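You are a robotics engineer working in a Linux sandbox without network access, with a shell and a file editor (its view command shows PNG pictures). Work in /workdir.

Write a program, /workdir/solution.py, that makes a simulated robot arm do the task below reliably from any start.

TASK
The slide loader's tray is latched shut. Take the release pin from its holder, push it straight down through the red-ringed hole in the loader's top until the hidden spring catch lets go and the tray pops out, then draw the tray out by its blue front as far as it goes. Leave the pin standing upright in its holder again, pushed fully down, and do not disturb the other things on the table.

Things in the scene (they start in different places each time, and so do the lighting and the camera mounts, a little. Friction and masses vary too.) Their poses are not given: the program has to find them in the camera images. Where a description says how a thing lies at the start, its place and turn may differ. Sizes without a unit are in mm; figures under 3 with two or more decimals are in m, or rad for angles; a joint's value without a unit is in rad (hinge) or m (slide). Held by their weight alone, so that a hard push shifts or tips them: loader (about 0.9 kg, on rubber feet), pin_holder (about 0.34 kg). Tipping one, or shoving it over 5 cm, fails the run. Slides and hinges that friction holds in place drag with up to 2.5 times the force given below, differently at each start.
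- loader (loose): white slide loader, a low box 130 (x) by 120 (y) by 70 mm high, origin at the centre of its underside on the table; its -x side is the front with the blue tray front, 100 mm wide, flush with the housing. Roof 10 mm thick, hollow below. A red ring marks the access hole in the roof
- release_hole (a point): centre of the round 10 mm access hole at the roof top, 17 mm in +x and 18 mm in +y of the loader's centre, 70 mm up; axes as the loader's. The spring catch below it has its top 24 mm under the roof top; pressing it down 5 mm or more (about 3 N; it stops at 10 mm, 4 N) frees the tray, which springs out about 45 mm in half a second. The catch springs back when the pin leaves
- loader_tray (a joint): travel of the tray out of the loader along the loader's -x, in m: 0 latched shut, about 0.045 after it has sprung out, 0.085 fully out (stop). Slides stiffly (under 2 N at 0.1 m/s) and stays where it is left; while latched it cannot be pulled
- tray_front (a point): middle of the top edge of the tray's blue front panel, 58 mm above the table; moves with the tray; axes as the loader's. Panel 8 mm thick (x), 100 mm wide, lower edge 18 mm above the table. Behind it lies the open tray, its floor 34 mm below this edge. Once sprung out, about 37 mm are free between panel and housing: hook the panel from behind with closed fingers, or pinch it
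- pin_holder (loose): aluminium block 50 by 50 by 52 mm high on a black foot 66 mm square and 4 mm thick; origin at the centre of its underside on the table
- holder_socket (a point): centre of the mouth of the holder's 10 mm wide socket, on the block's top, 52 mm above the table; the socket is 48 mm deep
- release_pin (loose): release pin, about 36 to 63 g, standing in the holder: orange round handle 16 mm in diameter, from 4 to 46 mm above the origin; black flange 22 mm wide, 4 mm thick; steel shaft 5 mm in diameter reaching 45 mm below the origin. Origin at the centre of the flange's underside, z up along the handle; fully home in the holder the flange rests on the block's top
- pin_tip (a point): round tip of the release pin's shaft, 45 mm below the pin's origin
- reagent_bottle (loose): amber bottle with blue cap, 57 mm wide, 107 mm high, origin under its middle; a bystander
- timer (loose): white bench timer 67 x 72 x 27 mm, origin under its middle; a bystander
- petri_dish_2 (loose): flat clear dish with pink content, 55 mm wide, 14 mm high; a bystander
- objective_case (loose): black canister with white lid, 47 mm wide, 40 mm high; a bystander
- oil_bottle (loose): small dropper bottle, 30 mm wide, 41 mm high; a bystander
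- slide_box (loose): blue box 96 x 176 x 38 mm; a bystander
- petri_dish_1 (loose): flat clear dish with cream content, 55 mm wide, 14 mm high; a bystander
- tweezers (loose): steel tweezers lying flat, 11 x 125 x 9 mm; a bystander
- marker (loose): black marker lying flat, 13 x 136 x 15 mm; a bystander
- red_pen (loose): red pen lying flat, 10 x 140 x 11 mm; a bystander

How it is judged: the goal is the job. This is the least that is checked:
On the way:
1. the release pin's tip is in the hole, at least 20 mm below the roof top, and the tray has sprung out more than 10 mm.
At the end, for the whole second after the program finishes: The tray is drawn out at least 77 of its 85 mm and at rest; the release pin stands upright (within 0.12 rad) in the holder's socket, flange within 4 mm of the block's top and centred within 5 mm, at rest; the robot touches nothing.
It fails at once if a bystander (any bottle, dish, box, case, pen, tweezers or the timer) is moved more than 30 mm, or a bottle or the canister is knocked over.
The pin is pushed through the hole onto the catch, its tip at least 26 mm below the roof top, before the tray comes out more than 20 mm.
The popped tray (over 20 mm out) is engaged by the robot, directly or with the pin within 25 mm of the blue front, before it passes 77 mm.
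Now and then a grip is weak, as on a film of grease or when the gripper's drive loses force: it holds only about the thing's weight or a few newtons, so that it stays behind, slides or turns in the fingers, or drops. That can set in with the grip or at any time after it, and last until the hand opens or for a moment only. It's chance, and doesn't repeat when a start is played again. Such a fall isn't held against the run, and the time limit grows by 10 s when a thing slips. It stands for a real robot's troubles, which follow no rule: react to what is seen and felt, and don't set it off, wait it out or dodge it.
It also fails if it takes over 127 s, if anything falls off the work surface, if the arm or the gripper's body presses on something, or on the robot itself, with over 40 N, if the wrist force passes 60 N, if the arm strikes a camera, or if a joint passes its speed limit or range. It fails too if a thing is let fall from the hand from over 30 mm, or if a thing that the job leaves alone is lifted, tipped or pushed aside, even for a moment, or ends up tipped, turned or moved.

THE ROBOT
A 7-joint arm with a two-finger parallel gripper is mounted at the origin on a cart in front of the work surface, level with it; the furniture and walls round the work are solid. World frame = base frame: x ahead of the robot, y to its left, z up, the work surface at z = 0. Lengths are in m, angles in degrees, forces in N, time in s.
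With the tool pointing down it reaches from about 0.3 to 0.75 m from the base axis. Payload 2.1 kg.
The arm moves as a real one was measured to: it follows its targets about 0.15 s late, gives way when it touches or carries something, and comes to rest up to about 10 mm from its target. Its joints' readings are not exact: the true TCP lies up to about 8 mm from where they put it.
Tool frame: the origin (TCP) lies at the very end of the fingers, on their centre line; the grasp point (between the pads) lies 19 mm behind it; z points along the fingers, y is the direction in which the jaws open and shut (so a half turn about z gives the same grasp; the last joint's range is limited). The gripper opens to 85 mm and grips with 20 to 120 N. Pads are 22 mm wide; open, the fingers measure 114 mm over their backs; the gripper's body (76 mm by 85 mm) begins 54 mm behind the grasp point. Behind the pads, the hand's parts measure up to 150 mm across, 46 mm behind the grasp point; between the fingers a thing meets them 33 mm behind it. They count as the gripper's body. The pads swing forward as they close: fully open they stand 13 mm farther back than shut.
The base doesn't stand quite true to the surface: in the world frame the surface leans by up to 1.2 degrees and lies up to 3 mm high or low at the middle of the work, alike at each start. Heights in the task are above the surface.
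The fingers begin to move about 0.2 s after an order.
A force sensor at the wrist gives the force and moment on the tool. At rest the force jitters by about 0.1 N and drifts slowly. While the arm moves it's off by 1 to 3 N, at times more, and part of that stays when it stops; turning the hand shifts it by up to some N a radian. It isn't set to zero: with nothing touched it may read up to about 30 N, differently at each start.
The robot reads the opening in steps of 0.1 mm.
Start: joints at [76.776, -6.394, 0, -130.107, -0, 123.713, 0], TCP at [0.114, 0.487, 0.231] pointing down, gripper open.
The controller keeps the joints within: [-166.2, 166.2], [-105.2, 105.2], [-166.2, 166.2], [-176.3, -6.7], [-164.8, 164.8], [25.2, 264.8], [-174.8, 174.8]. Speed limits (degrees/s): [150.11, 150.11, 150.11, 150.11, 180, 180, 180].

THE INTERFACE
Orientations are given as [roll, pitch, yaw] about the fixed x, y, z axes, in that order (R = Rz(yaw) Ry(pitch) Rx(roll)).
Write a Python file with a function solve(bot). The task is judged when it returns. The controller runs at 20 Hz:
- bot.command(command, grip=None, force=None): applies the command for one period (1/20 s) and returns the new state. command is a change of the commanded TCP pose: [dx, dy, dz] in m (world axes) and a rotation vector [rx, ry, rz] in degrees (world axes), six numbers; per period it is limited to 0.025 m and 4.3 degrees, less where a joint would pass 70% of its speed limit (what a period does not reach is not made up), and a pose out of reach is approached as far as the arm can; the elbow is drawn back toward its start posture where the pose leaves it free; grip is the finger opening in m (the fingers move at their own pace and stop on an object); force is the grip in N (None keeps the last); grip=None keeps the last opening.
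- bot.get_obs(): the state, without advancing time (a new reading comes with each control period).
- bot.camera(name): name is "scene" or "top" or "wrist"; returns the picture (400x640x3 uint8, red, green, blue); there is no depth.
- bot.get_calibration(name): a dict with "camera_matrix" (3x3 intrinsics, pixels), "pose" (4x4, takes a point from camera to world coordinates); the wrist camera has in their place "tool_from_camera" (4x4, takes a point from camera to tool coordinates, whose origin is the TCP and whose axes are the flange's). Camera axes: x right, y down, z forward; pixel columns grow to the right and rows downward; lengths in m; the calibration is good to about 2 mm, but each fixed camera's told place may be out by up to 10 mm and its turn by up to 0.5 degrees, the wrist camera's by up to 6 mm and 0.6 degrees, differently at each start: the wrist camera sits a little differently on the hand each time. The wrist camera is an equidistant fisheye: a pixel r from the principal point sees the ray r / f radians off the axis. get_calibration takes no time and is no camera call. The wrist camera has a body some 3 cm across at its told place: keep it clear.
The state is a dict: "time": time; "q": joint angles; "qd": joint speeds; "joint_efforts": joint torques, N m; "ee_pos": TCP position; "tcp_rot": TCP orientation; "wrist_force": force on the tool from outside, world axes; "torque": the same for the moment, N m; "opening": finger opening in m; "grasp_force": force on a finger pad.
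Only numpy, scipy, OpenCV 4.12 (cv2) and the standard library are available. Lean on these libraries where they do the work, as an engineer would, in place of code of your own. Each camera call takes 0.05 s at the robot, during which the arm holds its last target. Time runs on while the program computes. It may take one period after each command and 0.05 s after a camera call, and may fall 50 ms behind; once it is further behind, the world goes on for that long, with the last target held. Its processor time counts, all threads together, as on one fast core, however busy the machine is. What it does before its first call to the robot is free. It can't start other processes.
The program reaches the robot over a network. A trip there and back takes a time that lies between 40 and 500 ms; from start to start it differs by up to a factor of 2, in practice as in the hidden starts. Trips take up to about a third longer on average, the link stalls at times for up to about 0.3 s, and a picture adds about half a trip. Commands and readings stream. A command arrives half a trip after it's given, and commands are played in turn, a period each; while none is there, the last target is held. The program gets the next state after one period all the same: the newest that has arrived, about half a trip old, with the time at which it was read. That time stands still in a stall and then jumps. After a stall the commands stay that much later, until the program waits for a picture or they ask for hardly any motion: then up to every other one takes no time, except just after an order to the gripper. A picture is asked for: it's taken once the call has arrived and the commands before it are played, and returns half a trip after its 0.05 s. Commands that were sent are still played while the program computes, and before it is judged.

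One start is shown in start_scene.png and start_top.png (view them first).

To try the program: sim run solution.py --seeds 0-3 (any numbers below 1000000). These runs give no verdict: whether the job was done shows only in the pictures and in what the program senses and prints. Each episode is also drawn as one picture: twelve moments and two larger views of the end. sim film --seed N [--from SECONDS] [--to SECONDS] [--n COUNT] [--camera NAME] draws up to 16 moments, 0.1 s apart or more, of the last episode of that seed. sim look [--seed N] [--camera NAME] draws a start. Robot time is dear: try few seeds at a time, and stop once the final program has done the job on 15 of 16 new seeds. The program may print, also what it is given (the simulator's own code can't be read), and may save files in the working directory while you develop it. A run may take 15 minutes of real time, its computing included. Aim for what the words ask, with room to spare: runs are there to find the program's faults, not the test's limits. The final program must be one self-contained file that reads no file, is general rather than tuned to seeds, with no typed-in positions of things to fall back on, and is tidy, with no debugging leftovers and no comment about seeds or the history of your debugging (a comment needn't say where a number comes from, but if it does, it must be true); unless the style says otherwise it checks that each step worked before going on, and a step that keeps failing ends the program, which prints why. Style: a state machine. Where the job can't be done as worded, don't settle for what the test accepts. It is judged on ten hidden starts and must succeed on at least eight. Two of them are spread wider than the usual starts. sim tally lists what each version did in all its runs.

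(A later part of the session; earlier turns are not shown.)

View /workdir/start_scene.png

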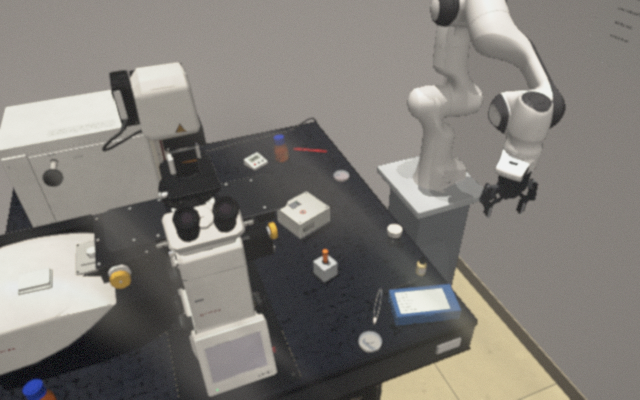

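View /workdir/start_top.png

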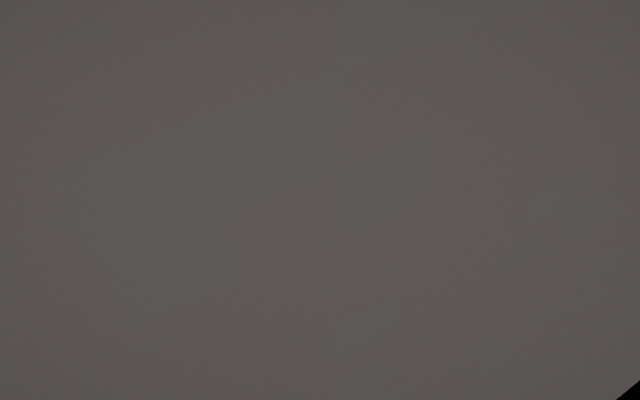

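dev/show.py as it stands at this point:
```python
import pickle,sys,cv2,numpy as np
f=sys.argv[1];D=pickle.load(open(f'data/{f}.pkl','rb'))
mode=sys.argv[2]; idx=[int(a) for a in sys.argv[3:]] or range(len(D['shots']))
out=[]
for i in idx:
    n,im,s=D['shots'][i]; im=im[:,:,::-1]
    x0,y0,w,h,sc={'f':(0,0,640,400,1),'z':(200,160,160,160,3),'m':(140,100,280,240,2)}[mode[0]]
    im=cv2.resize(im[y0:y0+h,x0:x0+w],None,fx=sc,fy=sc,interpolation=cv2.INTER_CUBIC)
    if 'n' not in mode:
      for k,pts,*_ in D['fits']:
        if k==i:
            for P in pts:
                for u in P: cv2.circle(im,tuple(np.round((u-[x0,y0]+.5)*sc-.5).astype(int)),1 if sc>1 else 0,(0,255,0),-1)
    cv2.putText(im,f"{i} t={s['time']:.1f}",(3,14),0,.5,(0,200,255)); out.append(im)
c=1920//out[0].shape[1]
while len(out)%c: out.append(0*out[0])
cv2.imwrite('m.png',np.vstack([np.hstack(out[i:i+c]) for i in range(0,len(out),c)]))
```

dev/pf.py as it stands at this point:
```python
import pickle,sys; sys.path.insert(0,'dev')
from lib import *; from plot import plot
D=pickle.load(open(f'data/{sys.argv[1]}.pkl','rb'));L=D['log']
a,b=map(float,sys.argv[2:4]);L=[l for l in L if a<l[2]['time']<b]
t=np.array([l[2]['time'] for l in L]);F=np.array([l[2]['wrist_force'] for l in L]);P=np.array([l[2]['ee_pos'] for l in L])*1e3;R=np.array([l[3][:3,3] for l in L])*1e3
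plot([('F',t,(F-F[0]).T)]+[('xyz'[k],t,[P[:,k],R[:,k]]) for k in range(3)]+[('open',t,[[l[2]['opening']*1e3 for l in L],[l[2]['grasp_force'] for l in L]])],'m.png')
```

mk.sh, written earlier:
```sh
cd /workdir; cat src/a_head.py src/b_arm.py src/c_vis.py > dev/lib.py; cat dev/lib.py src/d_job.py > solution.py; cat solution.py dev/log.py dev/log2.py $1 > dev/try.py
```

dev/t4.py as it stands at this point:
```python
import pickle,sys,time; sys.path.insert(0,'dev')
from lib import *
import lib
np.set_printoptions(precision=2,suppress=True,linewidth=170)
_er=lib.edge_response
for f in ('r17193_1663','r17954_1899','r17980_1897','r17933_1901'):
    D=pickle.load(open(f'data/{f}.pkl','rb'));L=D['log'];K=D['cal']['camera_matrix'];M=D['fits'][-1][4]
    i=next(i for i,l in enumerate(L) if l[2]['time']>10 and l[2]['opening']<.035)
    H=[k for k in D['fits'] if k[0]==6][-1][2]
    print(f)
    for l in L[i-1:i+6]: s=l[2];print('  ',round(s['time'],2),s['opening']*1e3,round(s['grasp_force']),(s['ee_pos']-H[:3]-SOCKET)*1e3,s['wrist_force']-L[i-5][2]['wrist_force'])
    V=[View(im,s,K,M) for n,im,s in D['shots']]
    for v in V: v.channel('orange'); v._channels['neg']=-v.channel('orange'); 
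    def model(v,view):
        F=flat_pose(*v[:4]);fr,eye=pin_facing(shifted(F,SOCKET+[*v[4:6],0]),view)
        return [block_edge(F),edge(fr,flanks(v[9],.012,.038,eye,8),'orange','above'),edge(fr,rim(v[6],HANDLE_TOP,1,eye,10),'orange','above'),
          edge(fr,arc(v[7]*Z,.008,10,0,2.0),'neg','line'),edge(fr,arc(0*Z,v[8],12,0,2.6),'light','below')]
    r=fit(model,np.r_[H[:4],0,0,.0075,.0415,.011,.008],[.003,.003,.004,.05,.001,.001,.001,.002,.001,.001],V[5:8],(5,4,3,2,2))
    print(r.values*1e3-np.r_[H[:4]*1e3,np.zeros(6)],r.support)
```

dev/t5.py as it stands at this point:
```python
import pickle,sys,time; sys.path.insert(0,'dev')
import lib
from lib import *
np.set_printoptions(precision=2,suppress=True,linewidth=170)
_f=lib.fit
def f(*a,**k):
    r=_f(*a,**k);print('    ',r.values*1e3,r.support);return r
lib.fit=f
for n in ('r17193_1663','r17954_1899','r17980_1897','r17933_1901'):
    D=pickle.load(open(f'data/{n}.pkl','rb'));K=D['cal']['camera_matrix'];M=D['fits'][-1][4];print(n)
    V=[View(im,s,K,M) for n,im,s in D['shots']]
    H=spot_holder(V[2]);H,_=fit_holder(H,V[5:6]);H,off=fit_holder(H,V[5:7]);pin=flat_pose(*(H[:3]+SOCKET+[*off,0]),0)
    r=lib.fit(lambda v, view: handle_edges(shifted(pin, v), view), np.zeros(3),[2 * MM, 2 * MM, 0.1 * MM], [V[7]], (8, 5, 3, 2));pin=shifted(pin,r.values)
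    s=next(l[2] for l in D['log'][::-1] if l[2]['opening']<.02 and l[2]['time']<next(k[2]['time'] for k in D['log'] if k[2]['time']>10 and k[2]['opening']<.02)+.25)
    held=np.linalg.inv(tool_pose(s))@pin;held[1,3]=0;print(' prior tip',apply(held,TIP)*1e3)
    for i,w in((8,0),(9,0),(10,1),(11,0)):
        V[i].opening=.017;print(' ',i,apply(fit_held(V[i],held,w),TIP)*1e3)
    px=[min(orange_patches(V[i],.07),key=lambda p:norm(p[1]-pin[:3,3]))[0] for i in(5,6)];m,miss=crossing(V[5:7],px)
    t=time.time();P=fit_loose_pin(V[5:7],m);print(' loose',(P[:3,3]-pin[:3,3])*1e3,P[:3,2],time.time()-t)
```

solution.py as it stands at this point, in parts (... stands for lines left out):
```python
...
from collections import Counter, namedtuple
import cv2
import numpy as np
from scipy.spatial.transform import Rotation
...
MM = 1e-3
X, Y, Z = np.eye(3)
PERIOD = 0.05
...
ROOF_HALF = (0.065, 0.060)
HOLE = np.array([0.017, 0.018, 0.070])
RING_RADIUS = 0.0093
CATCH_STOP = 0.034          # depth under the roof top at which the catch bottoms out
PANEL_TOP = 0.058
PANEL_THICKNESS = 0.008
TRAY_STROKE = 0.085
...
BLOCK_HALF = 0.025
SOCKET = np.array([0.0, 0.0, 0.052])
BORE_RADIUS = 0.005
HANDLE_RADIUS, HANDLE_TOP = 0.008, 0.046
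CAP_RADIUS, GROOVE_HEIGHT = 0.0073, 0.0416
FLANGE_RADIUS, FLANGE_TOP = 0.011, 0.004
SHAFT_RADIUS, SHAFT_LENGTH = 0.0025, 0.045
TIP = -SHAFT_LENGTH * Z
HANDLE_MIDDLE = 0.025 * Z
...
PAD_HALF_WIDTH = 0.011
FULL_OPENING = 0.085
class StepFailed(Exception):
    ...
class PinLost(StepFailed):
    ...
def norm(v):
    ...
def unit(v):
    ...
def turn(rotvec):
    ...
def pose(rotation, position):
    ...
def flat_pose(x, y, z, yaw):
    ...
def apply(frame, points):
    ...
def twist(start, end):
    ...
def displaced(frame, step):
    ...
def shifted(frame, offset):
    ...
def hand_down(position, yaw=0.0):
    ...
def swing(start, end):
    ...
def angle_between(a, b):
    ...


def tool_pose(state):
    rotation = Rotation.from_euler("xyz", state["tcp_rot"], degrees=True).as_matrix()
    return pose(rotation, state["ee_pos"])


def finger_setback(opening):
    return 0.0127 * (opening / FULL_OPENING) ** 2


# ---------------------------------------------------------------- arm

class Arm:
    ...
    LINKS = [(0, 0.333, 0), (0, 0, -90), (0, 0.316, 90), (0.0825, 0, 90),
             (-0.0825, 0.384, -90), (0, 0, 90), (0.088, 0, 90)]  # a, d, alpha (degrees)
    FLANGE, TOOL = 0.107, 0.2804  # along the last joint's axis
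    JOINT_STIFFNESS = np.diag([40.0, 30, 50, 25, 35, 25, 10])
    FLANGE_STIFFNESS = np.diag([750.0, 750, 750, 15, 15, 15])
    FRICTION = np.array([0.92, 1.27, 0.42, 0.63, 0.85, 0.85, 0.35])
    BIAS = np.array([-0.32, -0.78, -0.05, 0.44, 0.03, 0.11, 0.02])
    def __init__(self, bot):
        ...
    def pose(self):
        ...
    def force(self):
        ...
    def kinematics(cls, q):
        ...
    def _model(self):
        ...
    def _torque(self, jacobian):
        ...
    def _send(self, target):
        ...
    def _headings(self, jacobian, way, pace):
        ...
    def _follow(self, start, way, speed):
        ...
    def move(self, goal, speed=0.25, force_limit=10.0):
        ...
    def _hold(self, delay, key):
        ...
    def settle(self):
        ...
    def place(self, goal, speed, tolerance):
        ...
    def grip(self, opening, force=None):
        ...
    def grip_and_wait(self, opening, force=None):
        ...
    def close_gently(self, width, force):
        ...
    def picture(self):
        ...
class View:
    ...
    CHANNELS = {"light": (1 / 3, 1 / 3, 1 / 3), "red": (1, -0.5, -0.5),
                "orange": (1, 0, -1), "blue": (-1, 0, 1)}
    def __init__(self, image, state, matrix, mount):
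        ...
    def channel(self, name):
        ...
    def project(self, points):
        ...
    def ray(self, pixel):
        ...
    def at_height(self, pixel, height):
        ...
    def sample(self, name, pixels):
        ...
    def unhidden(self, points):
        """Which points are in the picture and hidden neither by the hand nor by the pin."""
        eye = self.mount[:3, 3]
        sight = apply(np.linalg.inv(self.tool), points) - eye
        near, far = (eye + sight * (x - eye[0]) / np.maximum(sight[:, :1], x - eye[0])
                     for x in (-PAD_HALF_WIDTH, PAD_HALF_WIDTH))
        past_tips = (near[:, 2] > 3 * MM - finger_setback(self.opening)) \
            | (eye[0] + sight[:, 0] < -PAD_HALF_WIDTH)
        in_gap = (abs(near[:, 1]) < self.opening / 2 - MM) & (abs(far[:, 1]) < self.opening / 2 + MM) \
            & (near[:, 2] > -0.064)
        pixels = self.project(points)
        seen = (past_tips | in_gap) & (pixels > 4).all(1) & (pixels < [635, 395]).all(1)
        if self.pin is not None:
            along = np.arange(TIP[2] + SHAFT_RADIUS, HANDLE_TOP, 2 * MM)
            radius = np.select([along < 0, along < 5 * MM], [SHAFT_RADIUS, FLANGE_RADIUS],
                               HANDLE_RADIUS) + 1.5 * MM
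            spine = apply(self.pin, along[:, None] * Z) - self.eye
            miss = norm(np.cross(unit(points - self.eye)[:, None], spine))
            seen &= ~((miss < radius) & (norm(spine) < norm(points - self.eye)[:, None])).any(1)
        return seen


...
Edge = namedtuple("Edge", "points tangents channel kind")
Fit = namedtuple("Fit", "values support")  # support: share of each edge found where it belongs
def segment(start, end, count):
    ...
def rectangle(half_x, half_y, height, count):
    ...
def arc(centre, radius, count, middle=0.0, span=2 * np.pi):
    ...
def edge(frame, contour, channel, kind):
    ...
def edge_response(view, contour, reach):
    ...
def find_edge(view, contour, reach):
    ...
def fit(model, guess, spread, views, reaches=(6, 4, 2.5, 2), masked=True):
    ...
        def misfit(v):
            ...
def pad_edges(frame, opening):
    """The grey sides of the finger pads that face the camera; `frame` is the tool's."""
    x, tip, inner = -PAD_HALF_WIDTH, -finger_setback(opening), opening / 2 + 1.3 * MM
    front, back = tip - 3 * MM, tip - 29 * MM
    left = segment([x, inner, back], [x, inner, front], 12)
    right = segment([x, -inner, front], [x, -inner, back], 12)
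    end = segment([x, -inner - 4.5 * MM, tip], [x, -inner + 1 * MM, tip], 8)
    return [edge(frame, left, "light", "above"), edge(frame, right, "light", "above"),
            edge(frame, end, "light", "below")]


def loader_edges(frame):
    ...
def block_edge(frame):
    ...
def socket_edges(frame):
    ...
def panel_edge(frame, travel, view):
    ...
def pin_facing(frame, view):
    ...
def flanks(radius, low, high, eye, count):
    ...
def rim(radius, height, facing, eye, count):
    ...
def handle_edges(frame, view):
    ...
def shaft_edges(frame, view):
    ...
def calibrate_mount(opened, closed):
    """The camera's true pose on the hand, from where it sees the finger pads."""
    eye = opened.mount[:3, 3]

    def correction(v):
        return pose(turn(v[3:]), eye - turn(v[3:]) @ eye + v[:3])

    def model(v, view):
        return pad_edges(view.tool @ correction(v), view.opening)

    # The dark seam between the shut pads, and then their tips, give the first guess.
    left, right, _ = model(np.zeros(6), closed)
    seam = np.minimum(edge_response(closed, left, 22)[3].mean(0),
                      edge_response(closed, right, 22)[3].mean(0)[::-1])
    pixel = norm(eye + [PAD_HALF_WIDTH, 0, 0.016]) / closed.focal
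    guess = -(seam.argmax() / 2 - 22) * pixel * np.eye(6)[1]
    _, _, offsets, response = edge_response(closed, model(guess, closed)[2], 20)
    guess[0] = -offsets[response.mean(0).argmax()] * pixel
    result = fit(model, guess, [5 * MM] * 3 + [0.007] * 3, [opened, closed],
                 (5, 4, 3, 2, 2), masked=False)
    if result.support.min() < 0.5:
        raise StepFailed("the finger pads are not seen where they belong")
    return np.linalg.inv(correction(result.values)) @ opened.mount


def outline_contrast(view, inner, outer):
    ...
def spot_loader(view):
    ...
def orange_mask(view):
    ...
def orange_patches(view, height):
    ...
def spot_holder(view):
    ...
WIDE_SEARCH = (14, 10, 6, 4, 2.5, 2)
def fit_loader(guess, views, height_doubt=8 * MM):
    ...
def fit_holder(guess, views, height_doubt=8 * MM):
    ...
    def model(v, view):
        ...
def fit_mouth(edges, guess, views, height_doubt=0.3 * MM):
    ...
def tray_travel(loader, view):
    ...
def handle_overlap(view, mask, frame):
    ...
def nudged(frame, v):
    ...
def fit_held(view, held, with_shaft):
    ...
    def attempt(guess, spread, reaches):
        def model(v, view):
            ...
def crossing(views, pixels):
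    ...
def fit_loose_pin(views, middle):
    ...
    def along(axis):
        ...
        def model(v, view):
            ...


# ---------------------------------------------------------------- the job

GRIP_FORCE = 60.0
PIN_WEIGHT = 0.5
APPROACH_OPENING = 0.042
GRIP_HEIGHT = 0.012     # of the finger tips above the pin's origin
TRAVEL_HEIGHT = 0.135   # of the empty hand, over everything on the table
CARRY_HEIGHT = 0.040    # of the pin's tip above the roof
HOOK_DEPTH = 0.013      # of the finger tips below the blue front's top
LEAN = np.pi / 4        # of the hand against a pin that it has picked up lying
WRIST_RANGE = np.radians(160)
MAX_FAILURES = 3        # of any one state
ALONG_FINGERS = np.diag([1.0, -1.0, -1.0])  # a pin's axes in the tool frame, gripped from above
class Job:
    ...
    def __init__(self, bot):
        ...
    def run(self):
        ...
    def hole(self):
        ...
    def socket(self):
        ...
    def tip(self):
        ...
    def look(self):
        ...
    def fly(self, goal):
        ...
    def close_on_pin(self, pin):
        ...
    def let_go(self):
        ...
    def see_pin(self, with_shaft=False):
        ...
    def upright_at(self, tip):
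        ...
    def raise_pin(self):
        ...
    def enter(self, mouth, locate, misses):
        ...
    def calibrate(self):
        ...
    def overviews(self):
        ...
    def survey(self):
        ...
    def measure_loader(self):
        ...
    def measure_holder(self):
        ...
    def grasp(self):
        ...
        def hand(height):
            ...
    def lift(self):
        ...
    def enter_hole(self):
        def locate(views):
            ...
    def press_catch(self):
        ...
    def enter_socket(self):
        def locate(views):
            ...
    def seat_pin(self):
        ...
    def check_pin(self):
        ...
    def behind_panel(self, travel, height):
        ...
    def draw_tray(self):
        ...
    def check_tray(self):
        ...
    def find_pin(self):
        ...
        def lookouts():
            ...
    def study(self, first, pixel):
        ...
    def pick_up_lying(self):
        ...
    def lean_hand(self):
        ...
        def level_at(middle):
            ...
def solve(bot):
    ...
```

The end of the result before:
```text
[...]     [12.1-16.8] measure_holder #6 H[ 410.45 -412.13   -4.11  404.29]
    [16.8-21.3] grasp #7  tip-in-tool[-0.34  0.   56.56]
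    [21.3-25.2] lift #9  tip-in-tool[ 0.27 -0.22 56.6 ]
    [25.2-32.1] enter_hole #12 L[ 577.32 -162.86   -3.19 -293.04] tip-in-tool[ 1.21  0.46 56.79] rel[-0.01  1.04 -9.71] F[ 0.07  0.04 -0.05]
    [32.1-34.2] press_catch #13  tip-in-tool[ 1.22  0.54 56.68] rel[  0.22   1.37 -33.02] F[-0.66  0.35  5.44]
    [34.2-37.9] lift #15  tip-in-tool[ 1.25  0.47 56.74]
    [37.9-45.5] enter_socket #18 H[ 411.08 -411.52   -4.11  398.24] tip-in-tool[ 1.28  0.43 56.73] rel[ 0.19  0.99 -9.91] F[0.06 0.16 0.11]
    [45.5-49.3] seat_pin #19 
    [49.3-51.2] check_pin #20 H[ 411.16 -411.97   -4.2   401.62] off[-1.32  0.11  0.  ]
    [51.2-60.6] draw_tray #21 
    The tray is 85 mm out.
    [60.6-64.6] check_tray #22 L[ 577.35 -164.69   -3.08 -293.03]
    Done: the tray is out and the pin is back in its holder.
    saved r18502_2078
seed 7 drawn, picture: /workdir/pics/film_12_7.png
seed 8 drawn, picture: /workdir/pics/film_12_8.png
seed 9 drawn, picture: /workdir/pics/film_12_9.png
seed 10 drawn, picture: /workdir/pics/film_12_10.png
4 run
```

```bash
cd /workdir; cat > dev/cl.py <<'E'
import pickle,sys,numpy as np
np.set_printoptions(precision=2,suppress=True,linewidth=170)
for f in sys.argv[1:]:
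    D=pickle.load(open(f'data/{f}.pkl','rb'));L=D['log'];print(f)
    for i in range(100,len(L)):
      if L[i][2]['grasp_force']>.5 and L[i-1][2]['grasp_force']<=.5 and L[i][2]['opening']>.005:
        for l in L[i-2:i+7]: s=l[2];print('  ',round(s['time'],2),round(s['opening']*1e3,1),round(s['grasp_force'],1),(s['ee_pos']-L[i-8][2]['ee_pos'])*1e3,s['wrist_force']-L[i-8][2]['wrist_force'])
        print()
E
python3 dev/cl.py r18539_2077 r18508_2080 r18502_2078; python3 dev/show.py r18325_2081 m 0 1 3; mv m.png a.png;python3 dev/show.py r18508_2080 z 7 8 9 10; python3 -c "
import cv2,numpy as np,pickle
a=cv2.imread('a.png');cv2.imwrite('m.png',np.vstack([np.pad(a,((0,0),(0,1920-a.shape[1]),(0,0))),cv2.imread('m.png')]))
for f in ('r18325_2081','r18508_2080'):
  for k in pickle.load(open(f'data/{f}.pkl','rb'))['fits'][:14]: print(k[0],(k[2]*1e3).round(2),k[3].round(2))"
```

View /workdir/m.png

```text
r18539_2077
   19.19 17.8 0.0 [-0.07 -0.01 -0.07] [ 0.03 -0.04 -0.11]
   19.24 16.6 0.0 [-0.07 -0.02 -0.09] [ 0.03 -0.02  0.05]
   19.28 15.7 9.8 [-0.02 -0.01 -0.07] [-0.17  0.08  0.56]
   19.32 15.0 35.9 [-0.01 -0.02 -0.05] [-0.1   0.06  0.9 ]
   19.38 14.5 58.4 [ 0.17 -0.14  0.05] [ 0.26 -0.31 -0.05]
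   19.44 14.5 58.4 [ 0.22 -0.19  0.09] [-0.02 -0.15  0.33]
   19.5 14.5 58.4 [ 0.23 -0.17  0.06] [-0.04  0.01  0.81]
   19.55 14.5 58.4 [ 0.23 -0.15  0.02] [0.03 0.06 0.77]
   19.59 15.3 23.9 [ 0.19 -0.22  0.03] [ 0.05 -0.03 -0.5 ]

   29.18 17.0 0.0 [-0.05 -0.05 -0.03] [ 0.08 -0.18  0.14]
   29.23 16.6 0.0 [-0.06 -0.06 -0.05] [ 0.05  0.1  -0.02]
   29.28 15.7 10.8 [-0.04 -0.09 -0.03] [-0.06  0.04  0.57]
   29.33 15.0 37.4 [ 0.1  -0.16  0.08] [-0.01  0.08  1.35]
   29.38 14.5 58.4 [ 0.19 -0.19  0.14] [ 0.43 -0.15  0.62]
   29.41 14.5 58.4 [ 0.18 -0.25  0.13] [-0.05  0.09  0.15]
   29.47 14.5 58.4 [ 0.19 -0.25  0.16] [0.08 0.08 0.16]
   29.53 14.5 58.4 [ 0.23 -0.23  0.15] [0.11 0.11 0.44]
   29.57 14.5 58.4 [ 0.21 -0.2   0.13] [0.07 0.03 0.23]

r18508_2080
   19.59 31.3 0.0 [-0.07  0.23  0.  ] [ 0.03 -0.   -0.12]
   19.64 23.9 0.0 [-0.09  0.24  0.  ] [ 0.05 -0.01  0.  ]
   19.69 21.5 0.7 [-0.08  0.33  0.02] [-0.11  0.12  0.18]
   19.74 20.3 3.7 [-0.09  0.36  0.06] [-0.88  0.53  5.02]
   19.78 19.3 1.8 [0.23 0.55 0.64] [0.05 0.06 0.18]
   19.84 18.0 0.0 [0.31 0.65 1.08] [-0.07  0.03  0.27]
   19.89 16.8 0.0 [0.14 0.59 1.01] [-0.1   0.02  0.24]
   19.94 15.7 9.9 [-0.03  0.46  0.89] [-0.37  0.2   1.91]
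   19.99 15.0 36.9 [0.03 0.47 1.  ] [-0.02  0.11  0.16]

   19.84 18.0 0.0 [0.4  0.48 1.11] [-0.17  0.15  0.41]
   19.89 16.8 0.0 [0.23 0.42 1.05] [-0.2   0.15  0.38]
   19.94 15.7 9.9 [0.06 0.29 0.92] [-0.47  0.32  2.06]
   19.99 15.0 36.9 [0.12 0.3  1.03] [-0.12  0.23  0.3 ]
   20.04 14.5 58.4 [0.14 0.28 1.11] [0.   0.2  0.14]
   20.09 14.5 58.4 [0.12 0.27 1.11] [-0.07  0.15  0.7 ]
   20.14 14.5 58.4 [0.14 0.29 1.13] [-0.13  0.15  0.7 ]
   20.19 14.5 58.4 [0.15 0.26 1.12] [-0.02  0.03  0.9 ]
   20.24 14.5 58.4 [0.15 0.27 1.11] [-0.09  0.08  0.84]

r18502_2078
   20.77 17.8 0.0 [-0.05  0.01 -0.05] [0.03 0.06 0.06]
   20.83 16.6 0.0 [-0.03  0.02 -0.05] [-0.01  0.06  0.01]
   20.88 15.7 10.4 [-0.07  0.   -0.04] [ 0.01 -0.05 -0.15]
   20.93 15.0 37.2 [-0.03 -0.02  0.09] [-0.02  0.03 -0.28]
   20.98 14.5 58.4 [0.03 0.02 0.15] [ 0.09  0.03 -0.23]
   21.02 14.5 58.4 [-0.02  0.07  0.08] [ 0.09 -0.   -0.02]
   21.07 14.5 58.4 [0.02 0.05 0.13] [-0.01  0.01  0.08]
   21.12 14.5 58.4 [-0.01  0.04  0.13] [ 0.1  -0.    0.15]
   21.17 14.5 58.4 [-0.03  0.07  0.09] [ 0.04 -0.01  0.27]

1 [-0.9  -3.28 -7.48  2.37 -1.58  6.28] [0.17 1.   1.  ]
3 [-0.84 -3.23 -7.44  3.13 -1.73  6.84] [0. 1. 1.]
5 [-0.85 -3.2  -7.4   3.34 -1.55  6.76] [0. 1. 1.]
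1 [ 0.24  1.61 -7.12  2.84  0.82  4.57] [1. 1. 1.]
3 [601.28  67.94   0.73 217.77] [1. 1.]
4 [600.94  67.87   0.95 216.91] [1. 1.]
5 [ 4.5918e+02  1.4585e+02 -4.3800e+00 -1.6290e+02 -3.7000e-01 -2.9000e-01] [1.  0.5 0.6 1.  1. ]
6 [ 4.5905e+02  1.4583e+02 -4.7100e+00 -1.6907e+02 -5.3000e-01 -2.5000e-01] [0.8  0.62 1.   1.   1.  ]
7 [0.21 0.9  0.  ] [0.94 1.   0.92 1.  ]
8 [-0.43 -0.88 -3.6   1.76 -8.59] [1. 1. 1. 1.]
9 [ 0.01 -0.14 -0.36  1.95 -0.85] [1. 1. 1. 1.]
10 [-0.11  0.06  0.13  5.72 -4.44] [1. 1. 1. 1. 1. 1.]
10 [600.51  68.14   0.9  217.22] [1. 1.]
11 [-0.09  0.    0.14 -1.79 -2.08] [1. 1. 1. 1.]
11 [600.24  68.5    0.81 217.56] [1. 1.]
12 [-0.09 -0.01  0.13 -1.72 -2.03] [1. 1. 1. 1.]
13 [ 0.01 -0.1  -0.12 -1.2  -2.21] [1. 1. 1. 1.]
```

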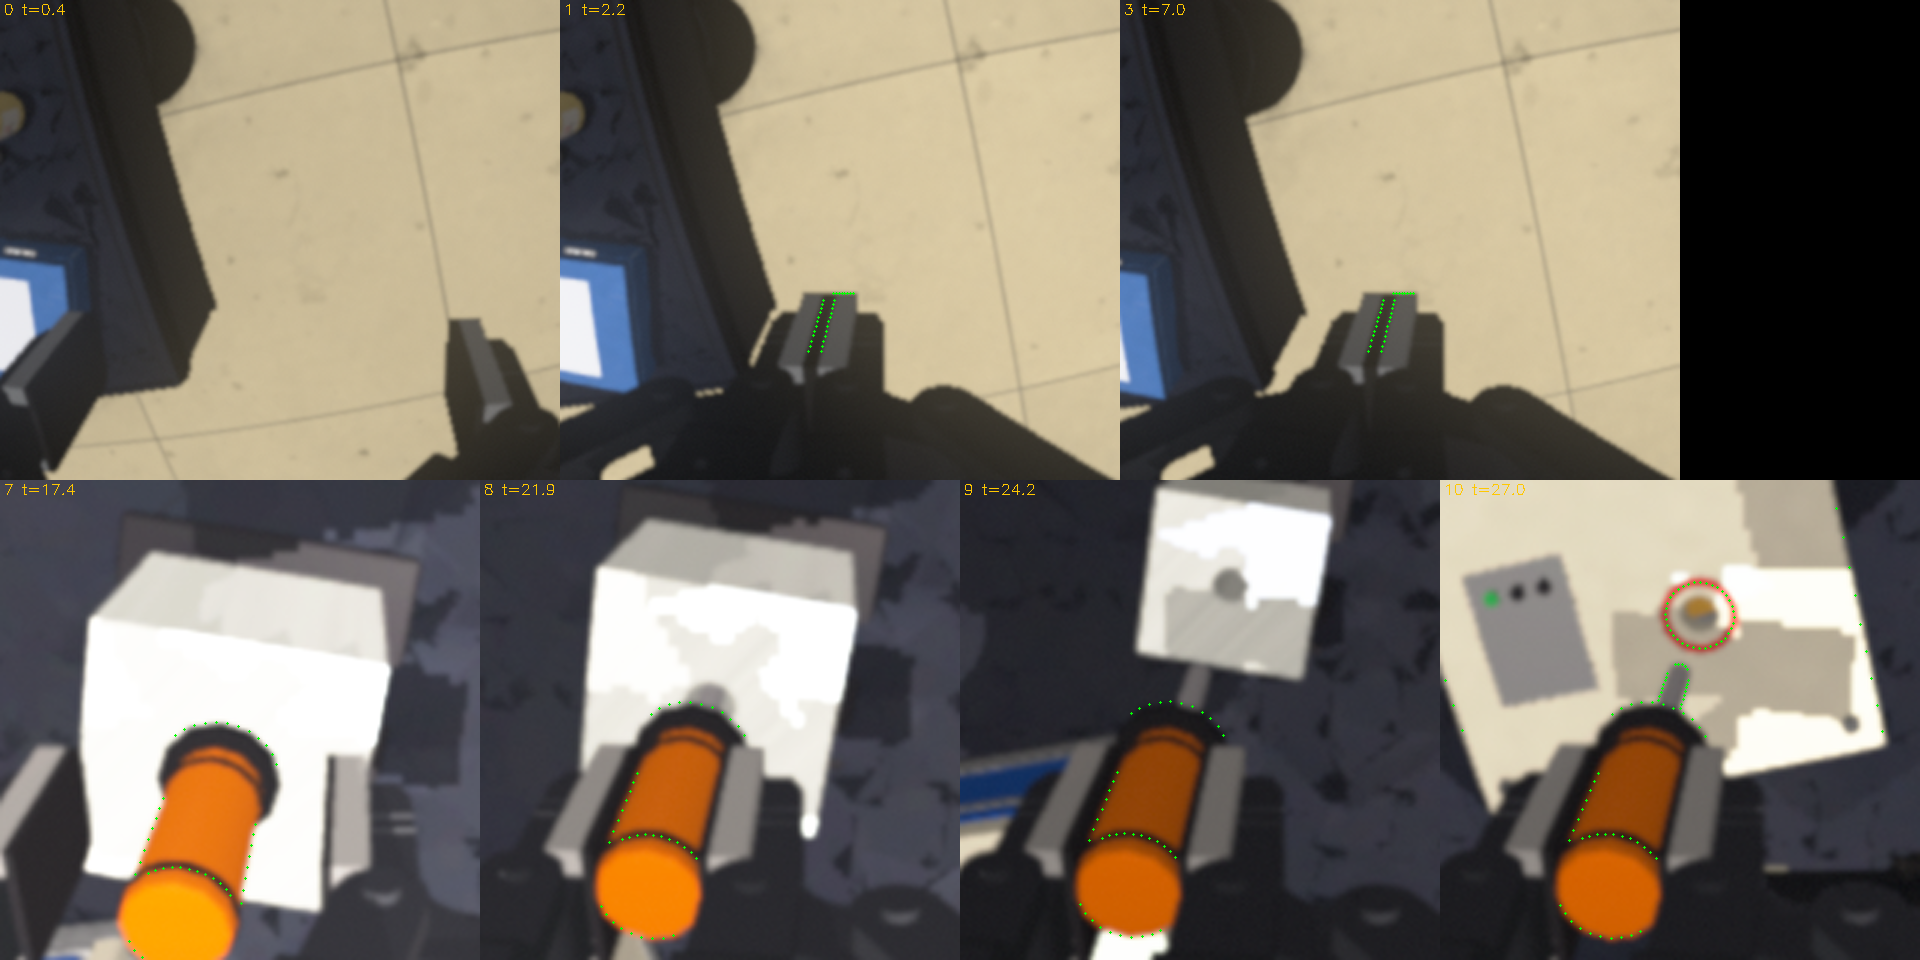

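```bash
cd /workdir; cat > dev/t6.py <<'E'
import pickle,sys; sys.path.insert(0,'dev')
from lib import *
np.set_printoptions(precision=1,suppress=True,linewidth=170)
for n in ('r18325_2081','r18508_2080','r17954_1899'):
    D=pickle.load(open(f'data/{n}.pkl','rb'));K=D['cal']['camera_matrix'];M=D['cal']['tool_from_camera'];v=D['fits'][0][2];eye=M[:3,3]
    C=pose(turn(v[3:]), eye - turn(v[3:]) @ eye + v[:3])
    for i in (0,1):
        V=View(*D['shots'][i][1:],K,M)
        for e in pad_edges(V.tool@C,V.opening): print(n,i,edge_response(V,e,2.5)[3].mean(0))
E
python3 dev/t6.py
cat > dev/touch.py <<'E'

def _touch(self):
    a=self.arm; a.grip(0.0); out=[]
    for name,p in (('holder',self.socket+[0,0.0215,0]),('roof',self.hole+[-0.03,0,0])):
        self.fly(hand_down(p+0.08*Z)); a.place(hand_down(p+0.016*Z),0.07,1*MM); f=a.force[2]
        for z in np.arange(0.012,-0.01,-0.003):
            a.move(hand_down(p+z*Z),0.03); a.settle()
            if a.force[2]-f>1.0: break
        print(name,'touch at',(a.pose[2,3]-p[2])*1e3,a.force[2]-f); a.move(hand_down(p+0.08*Z),0.1)
    print('mount',twist(self.arm.bot.get_calibration('wrist')['tool_from_camera'],self.mount)*1e3)
Job.grasp=_touch
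E
sh mk.sh dev/touch.py; sim run dev/try.py --seeds 4,8,2 | grep -v '^    \['
```

```text
r18325_2081 0 [ 2.8  5.8 10.  15.2 19.9 22.6 22.1 18.6 13.4  8.2  4.5]
r18325_2081 0 [ 2.3  4.6  8.  11.9 15.8 18.  17.6 15.1 10.9  6.6  3.4]
r18325_2081 0 [13.  26.6 41.8 54.3 65.8 60.4 51.4 36.  19.7 10.9  3.7]
r18325_2081 1 [11.8 16.7 20.7 22.6 21.1 17.1 11.7  6.5  2.8  0.4 -1.2]
r18325_2081 1 [ 4.2  7.6 12.2 17.  20.9 22.2 20.6 16.7 11.5  6.9  3.5]
r18325_2081 1 [ 7.4 16.1 32.2 50.7 60.8 68.4 60.2 47.2 32.4 17.1  9.1]
r18508_2080 0 [ 7.  13.  21.1 29.5 36.3 39.4 37.4 31.1 22.7 14.4  8.3]
r18508_2080 0 [ 7.2 13.1 20.7 28.6 35.1 38.2 36.7 31.  22.4 13.5  5.6]
r18508_2080 0 [15.4 31.2 49.9 71.4 83.9 82.4 72.6 51.9 33.3 18.5  8.2]
r18508_2080 1 [11.3 18.8 27.6 35.8 40.9 40.9 35.7 26.8 17.1  9.   2.9]
r18508_2080 1 [11.5 19.3 28.6 36.8 41.8 41.5 35.3 25.8 15.7  7.   0.8]
r18508_2080 1 [ 1.9 19.  38.2 63.  88.6 90.3 88.1 67.1 43.1 26.1 10.5]
r17954_1899 0 [ 5.2 10.3 17.4 25.4 32.3 35.8 34.4 29.2 21.8 14.2  8.3]
r17954_1899 0 [ 6.6 11.7 18.2 25.3 31.4 34.5 33.5 28.  20.4 12.7  6.7]
r17954_1899 0 [15.5 28.6 47.7 64.4 78.1 78.9 67.2 50.9 30.7 16.   6.9]
r17954_1899 1 [ 9.8 16.4 24.5 31.8 36.6 36.9 31.9 24.2 15.5  7.9  2.3]
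r17954_1899 1 [10.  16.7 24.4 31.8 36.3 36.6 32.1 23.9 15.2  7.4  1.3]
r17954_1899 1 [ 9.  21.8 41.1 64.5 77.8 85.7 77.1 58.8 39.9 20.6  9.6]
seed 4: ran (35.17 s)
  peaks (forces smoothed over 0.04 s; joint_speed as a share of its limit): {'wrist_N': 3.71, 'joint_speed': 0.46}
  printed:
    holder touch at 12.880180685258368 1.5904551000699774
    roof touch at 6.128314398178694 2.4554215003972626
    mount [ 2.21  0.76  1.71  1.56 -0.62  2.22]
    Done: the tray is out and the pin is back in its holder.
    saved r18741_2221
seed 8: ran (27.91 s, 0.05 s of it while the program computed)
  peaks (forces smoothed over 0.04 s; joint_speed as a share of its limit): {'wrist_N': 5.81, 'joint_speed': 0.41}
  printed:
    holder touch at 16.32299143879312 1.1362439191739924
    roof touch at 3.8359142542016 3.723630497023536
    mount [-0.25 -1.59  7.13 -2.84 -0.82 -4.57]
    Done: the tray is out and the pin is back in its holder.
    saved r18720_2222
seed 2: ran (29.88 s, 0.07 s of it while the program computed)
  peaks (forces smoothed over 0.04 s; joint_speed as a share of its limit): {'wrist_N': 4.15, 'joint_speed': 0.39}
  printed:
    holder touch at 13.414127199354379 2.6048090039744327
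    roof touch at 6.989901602819204 3.6861346381314535
    mount [-3.37  1.34  5.19 -2.95  0.35 -4.75]
    Done: the tray is out and the pin is back in its holder.
    saved r18732_2224
seed 2 drawn, picture: /workdir/pics/film_15_2.png
seed 4 drawn, picture: /workdir/pics/film_15_4.png
seed 8 drawn, picture: /workdir/pics/film_15_8.png
3 run
```

```bash
cd /workdir; cat > dev/t7.py <<'E'
import pickle,sys; sys.path.insert(0,'dev')
from lib import *
np.set_printoptions(precision=2,suppress=True,linewidth=170)
for n in sys.argv[1:]:
    D=pickle.load(open(f'data/{n}.pkl','rb'));L=D['log'];H=[k for k in D['fits'] if k[0]==6][-1][2]
    print(n,'at look',(D['shots'][7][2]['ee_pos']-H[:3]-SOCKET)*1e3)
    on=[l[2] for l in L[100:] if l[2]['grasp_force']>50 and l[2]['opening']>.01]
    print(' grip',(on[4]['ee_pos']-H[:3]-SOCKET)*1e3,'seat',(on[-1]['ee_pos']-H[:3]-SOCKET)*1e3,on[-1]['wrist_force']-on[-70]['wrist_force'],min(s['grasp_force'] for s in on))
E
python3 dev/t7.py r18508_2080 r18502_2078 r18539_2077 r17954_1899 r17980_1897 r17933_1901; python3 dev/pf.py r18508_2080 15 50
```

View /workdir/m.png

```text
r18508_2080 at look [-0.65 -0.67 10.48]
 grip [ 0.24  0.89 13.03] seat [-0.39  0.64 17.37] [-0.6  -0.34  3.77] 51.793275475502014
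r18502_2078 at look [-0.24  0.23 10.94]
 grip [ 0.72  1.69 11.55] seat [-0.08  1.35 11.51] [-0.42  0.45  3.14] 58.364991545677185
r18539_2077 at look [-0.66  0.68 10.72]
 grip [ 0.4   1.07 10.86] seat [-1.59  0.68 10.71] [-0.72  0.55  4.69] 58.35949659347534
r17954_1899 at look [-1.04 -0.13  5.97]
 grip [ 1.15  1.13 11.69] seat [-0.3   0.57 11.13] [-0.62  0.54  4.9 ] 67.27245854213834
r17980_1897 at look [-0.54  0.71  6.56]
 grip [ 0.69 -0.66  8.81] seat [0.52 1.17 8.77] [-0.03  0.38  3.71] 59.12205343338428
r17933_1901 at look [ 0.27 -0.9   7.37]
 grip [2.72 1.2  9.53] seat [1.52 0.76 9.46] [-2.07 -0.66  6.02] 58.626964688301086
```

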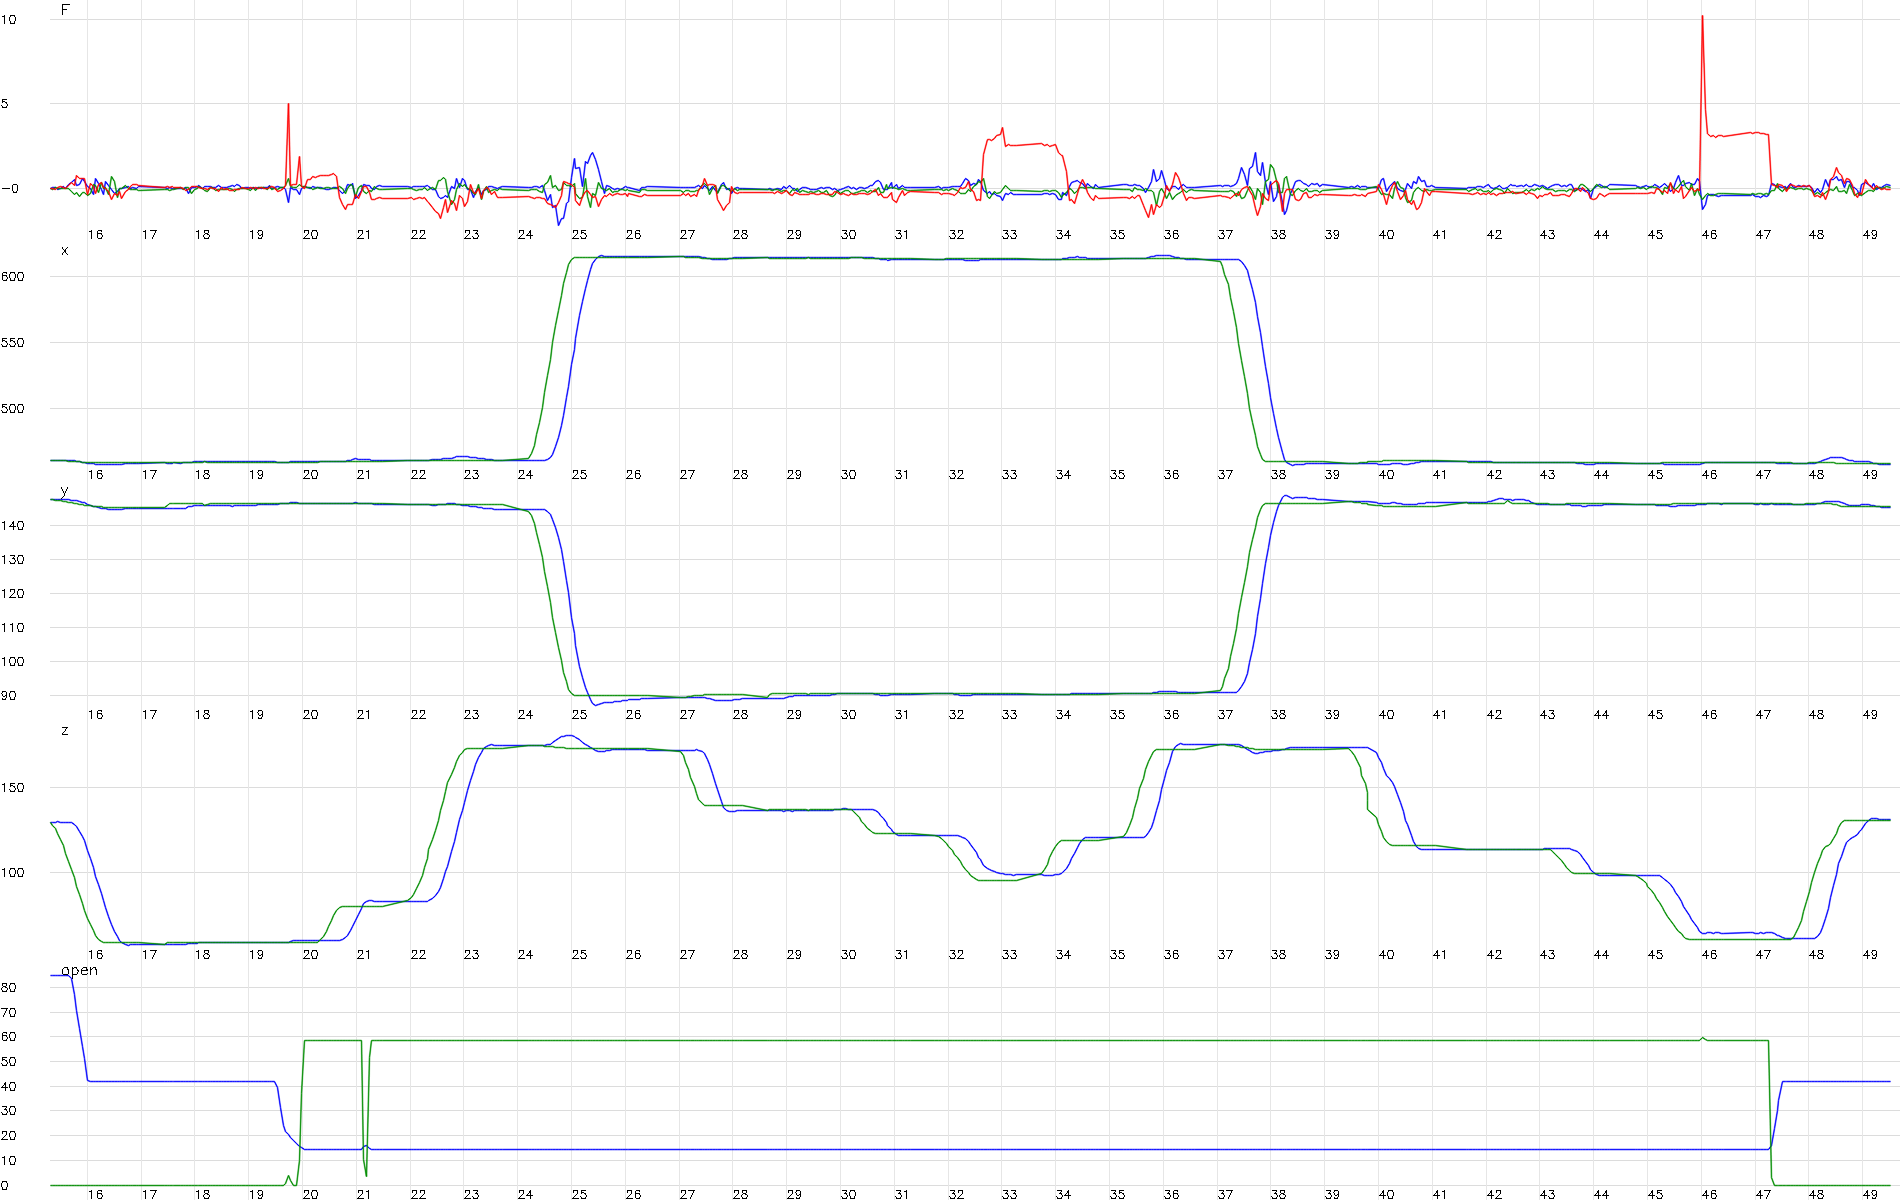

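```bash
cd /workdir; cat > dev/ed.py <<'E'
def sub(f,a,b):
    s=open('/workdir/src/'+f).read(); assert a in s,a; open('/workdir/src/'+f,'w').write(s.replace(a,b))
def between(f,a,b,new):
    s=open('/workdir/src/'+f).read(); i=s.index(a);j=s.index(b,i);open('/workdir/src/'+f,'w').write(s[:i]+new+s[j:])
A,B,C,J='a_head.py','b_arm.py','c_vis.py','d_job.py'
E
PYTHONPATH=dev python3 - <<'E'
from ed import *
between(A,"def finger_setback","\n\n\n",'''def pad_end(opening):
    """Tool z at which the pads' grey sides end in the picture, a little short of the tips."""
    return -0.0065 - 0.0127 * (opening / FULL_OPENING) ** 2''')
sub(C,"3 * MM - finger_setback(self.opening)","pad_end(self.opening) + 3 * MM")
sub(C,"near[:, 2] > -0.064","near[:, 2] > -0.070")
sub(C,"-finger_setback(opening), opening","pad_end(opening), opening")
sub(C,"[PAD_HALF_WIDTH, 0, 0.016]","[PAD_HALF_WIDTH, 0, 0.022]")
sub(C,"if result.support.min() < 0.5:\n        raise StepFailed(\"the finger","if result.support.mean() < 0.6:\n        raise StepFailed(\"the finger")
sub(J,"GRIP_HEIGHT = 0.012 ","GRIP_HEIGHT = 0.010 ")
E
cat > dev/drop.py <<'E'

_DROP=dict(done=False,n=None)
_snd=Arm._send
def _send(self,t):
    d=_DROP
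    if d['n'] is not None:
        d['n']-=1
        if d['n']==0: self.order=dict(grip=0.019,force=None); print('   INJECTED DROP',self.state['time'])
        if d['n']==-_LEN: self.order=dict(grip=0.0,force=None); d['n']=None
    _snd(self,t)
Arm._send=_send
_st=getattr(Job,_STATE)
def _inj(self):
    if not _DROP['done'] and (_STATE!='lift' or self.unlatched): _DROP.update(done=True,n=_N)
    return _st(self)
_inj.__name__=_STATE; setattr(Job,_STATE,_inj)
E
cat > inj.sh <<'E'
# state periods length seeds
cd /workdir; (echo; echo "_STATE='$1';_N=$2;_LEN=$3"; cat dev/drop.py) > dev/d_$1_$2.py; cat solution.py dev/log.py dev/log2.py dev/d_$1_$2.py > dev/try_$1_$2.py; sim run dev/try_$1_$2.py --seeds $4
E
sh mk.sh; sh inj.sh enter_hole 12 8 9,11
```

```text
seed 9: ran (31.82 s)
  peaks (forces smoothed over 0.04 s; joint_speed as a share of its limit): {'wrist_N': 1.65, 'joint_speed': 0.34}
  printed:
    [0.0-2.2] calibrate #1 
    [2.2-6.4] survey #2 
    [6.4-12.1] measure_loader #4 L[ 527.69 -210.44    4.06  215.38]
    [12.1-17.3] measure_holder #6 H[484.91 332.29   4.74 494.27]
    [17.3-22.0] grasp #7  tip-in-tool[ 0.19  0.   54.33]
    The pin has shifted 4 mm in the fingers.
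    [22.0-26.2] lift #9  tip-in-tool[-1.05  0.52 57.95]
       INJECTED DROP 26.7333
    Traceback (most recent call last):
      File "/workdir/dev/try_enter_hole_12.py", line 1187, in g
        try: return f(self,*a,**k)
                    ~^^^^^^^^^^^^^
      File "/workdir/dev/try_enter_hole_12.py", line 964, in enter_hole
        self.enter(self.hole, locate, self.failures[self.enter_hole])
        ~~~~~~~~~~^^^^^^^^^^^^^^^^^^^^^^^^^^^^^^^^^^^^^^^^^^^^^^^^^^^
      File "/workdir/dev/try_enter_hole_12.py", line 862, in enter
        views = [self.see_pin(with_shaft=over_plain_face)[0]]
                 ~~~~~~~~~~~~^^^^^^^^^^^^^^^^^^^^^^^^^^^^
      File "/workdir/dev/try_enter_hole_12.py", line 828, in see_pin
        raise PinLost("the pin has dropped out of the fingers")
    program.PinLost: the pin has dropped out of the fingers
    
    During handling of the above exception, another exception occurred:
    
    Traceback (most recent call last):
      File "/workdir/dev/try_enter_hole_12.py", line 1177, in solve
        try: _solve(r)
             ~~~~~~^^^
      File "/workdir/dev/try_enter_hole_12.py", line 1148, in solve
        Job(bot).run()
        ~~~~~~~~~~~~^^
      File "/workdir/dev/try_enter_hole_12.py", line 764, in run
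        state = state()
      File "/workdir/dev/try_enter_hole_12.py", line 1217, in _inj
        return _st(self)
      File "/workdir/dev/try_enter_hole_12.py", line 1194, in g
        if name in('enter_hole','press_catch'): x+=f' rel{(self.tip-self.hole)*1e3} F{self.arm.force-getattr(self,"free_force",0)}'
                                                                                      ~~~~~~~~~~~~~~^~~~~~~~~~~~~~~~~~~~~~~~~~~~~
    TypeError: unsupported operand type(s) for -: 'float' and 'NoneType'
    
    saved r18949_2325
seed 11: ran (30.52 s)
  peaks (forces smoothed over 0.04 s; joint_speed as a share of its limit): {'wrist_N': 1.7, 'joint_speed': 0.38}
  printed:
    [0.0-2.3] calibrate #1 
    [2.3-6.5] survey #2 
    [6.5-11.9] measure_loader #4 L[ 583.71 -163.64    4.72 -386.16]
    [11.9-16.9] measure_holder #6 H[ 402.58  162.41    3.09 -453.8 ]
    [16.9-21.5] grasp #7  tip-in-tool[-0.38  0.   55.21]
    [21.5-25.8] lift #9  tip-in-tool[ 0.08  0.31 54.97]
       INJECTED DROP 26.2917
    Traceback (most recent call last):
      File "/workdir/dev/try_enter_hole_12.py", line 1187, in g
        try: return f(self,*a,**k)
                    ~^^^^^^^^^^^^^
      File "/workdir/dev/try_enter_hole_12.py", line 964, in enter_hole
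        self.enter(self.hole, locate, self.failures[self.enter_hole])
        ~~~~~~~~~~^^^^^^^^^^^^^^^^^^^^^^^^^^^^^^^^^^^^^^^^^^^^^^^^^^^
      File "/workdir/dev/try_enter_hole_12.py", line 862, in enter
        views = [self.see_pin(with_shaft=over_plain_face)[0]]
                 ~~~~~~~~~~~~^^^^^^^^^^^^^^^^^^^^^^^^^^^^
      File "/workdir/dev/try_enter_hole_12.py", line 828, in see_pin
        raise PinLost("the pin has dropped out of the fingers")
    program.PinLost: the pin has dropped out of the fingers
    
    During handling of the above exception, another exception occurred:
    
    Traceback (most recent call last):
      File "/workdir/dev/try_enter_hole_12.py", line 1177, in solve
        try: _solve(r)
             ~~~~~~^^^
      File "/workdir/dev/try_enter_hole_12.py", line 1148, in solve
        Job(bot).run()
        ~~~~~~~~~~~~^^
      File "/workdir/dev/try_enter_hole_12.py", line 764, in run
        state = state()
      File "/workdir/dev/try_enter_hole_12.py", line 1217, in _inj
        return _st(self)
      File "/workdir/dev/try_enter_hole_12.py", line 1194, in g
        if name in('enter_hole','press_catch'): x+=f' rel{(self.tip-self.hole)*1e3} F{self.arm.force-getattr(self,"free_force",0)}'
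                                                                                      ~~~~~~~~~~~~~~^~~~~~~~~~~~~~~~~~~~~~~~~~~~~
    TypeError: unsupported operand type(s) for -: 'float' and 'NoneType'
    
    saved r18943_2326
seed 9 drawn, picture: /workdir/pics/film_17_9.png
seed 11 drawn, picture: /workdir/pics/film_17_11.png
2 run
```

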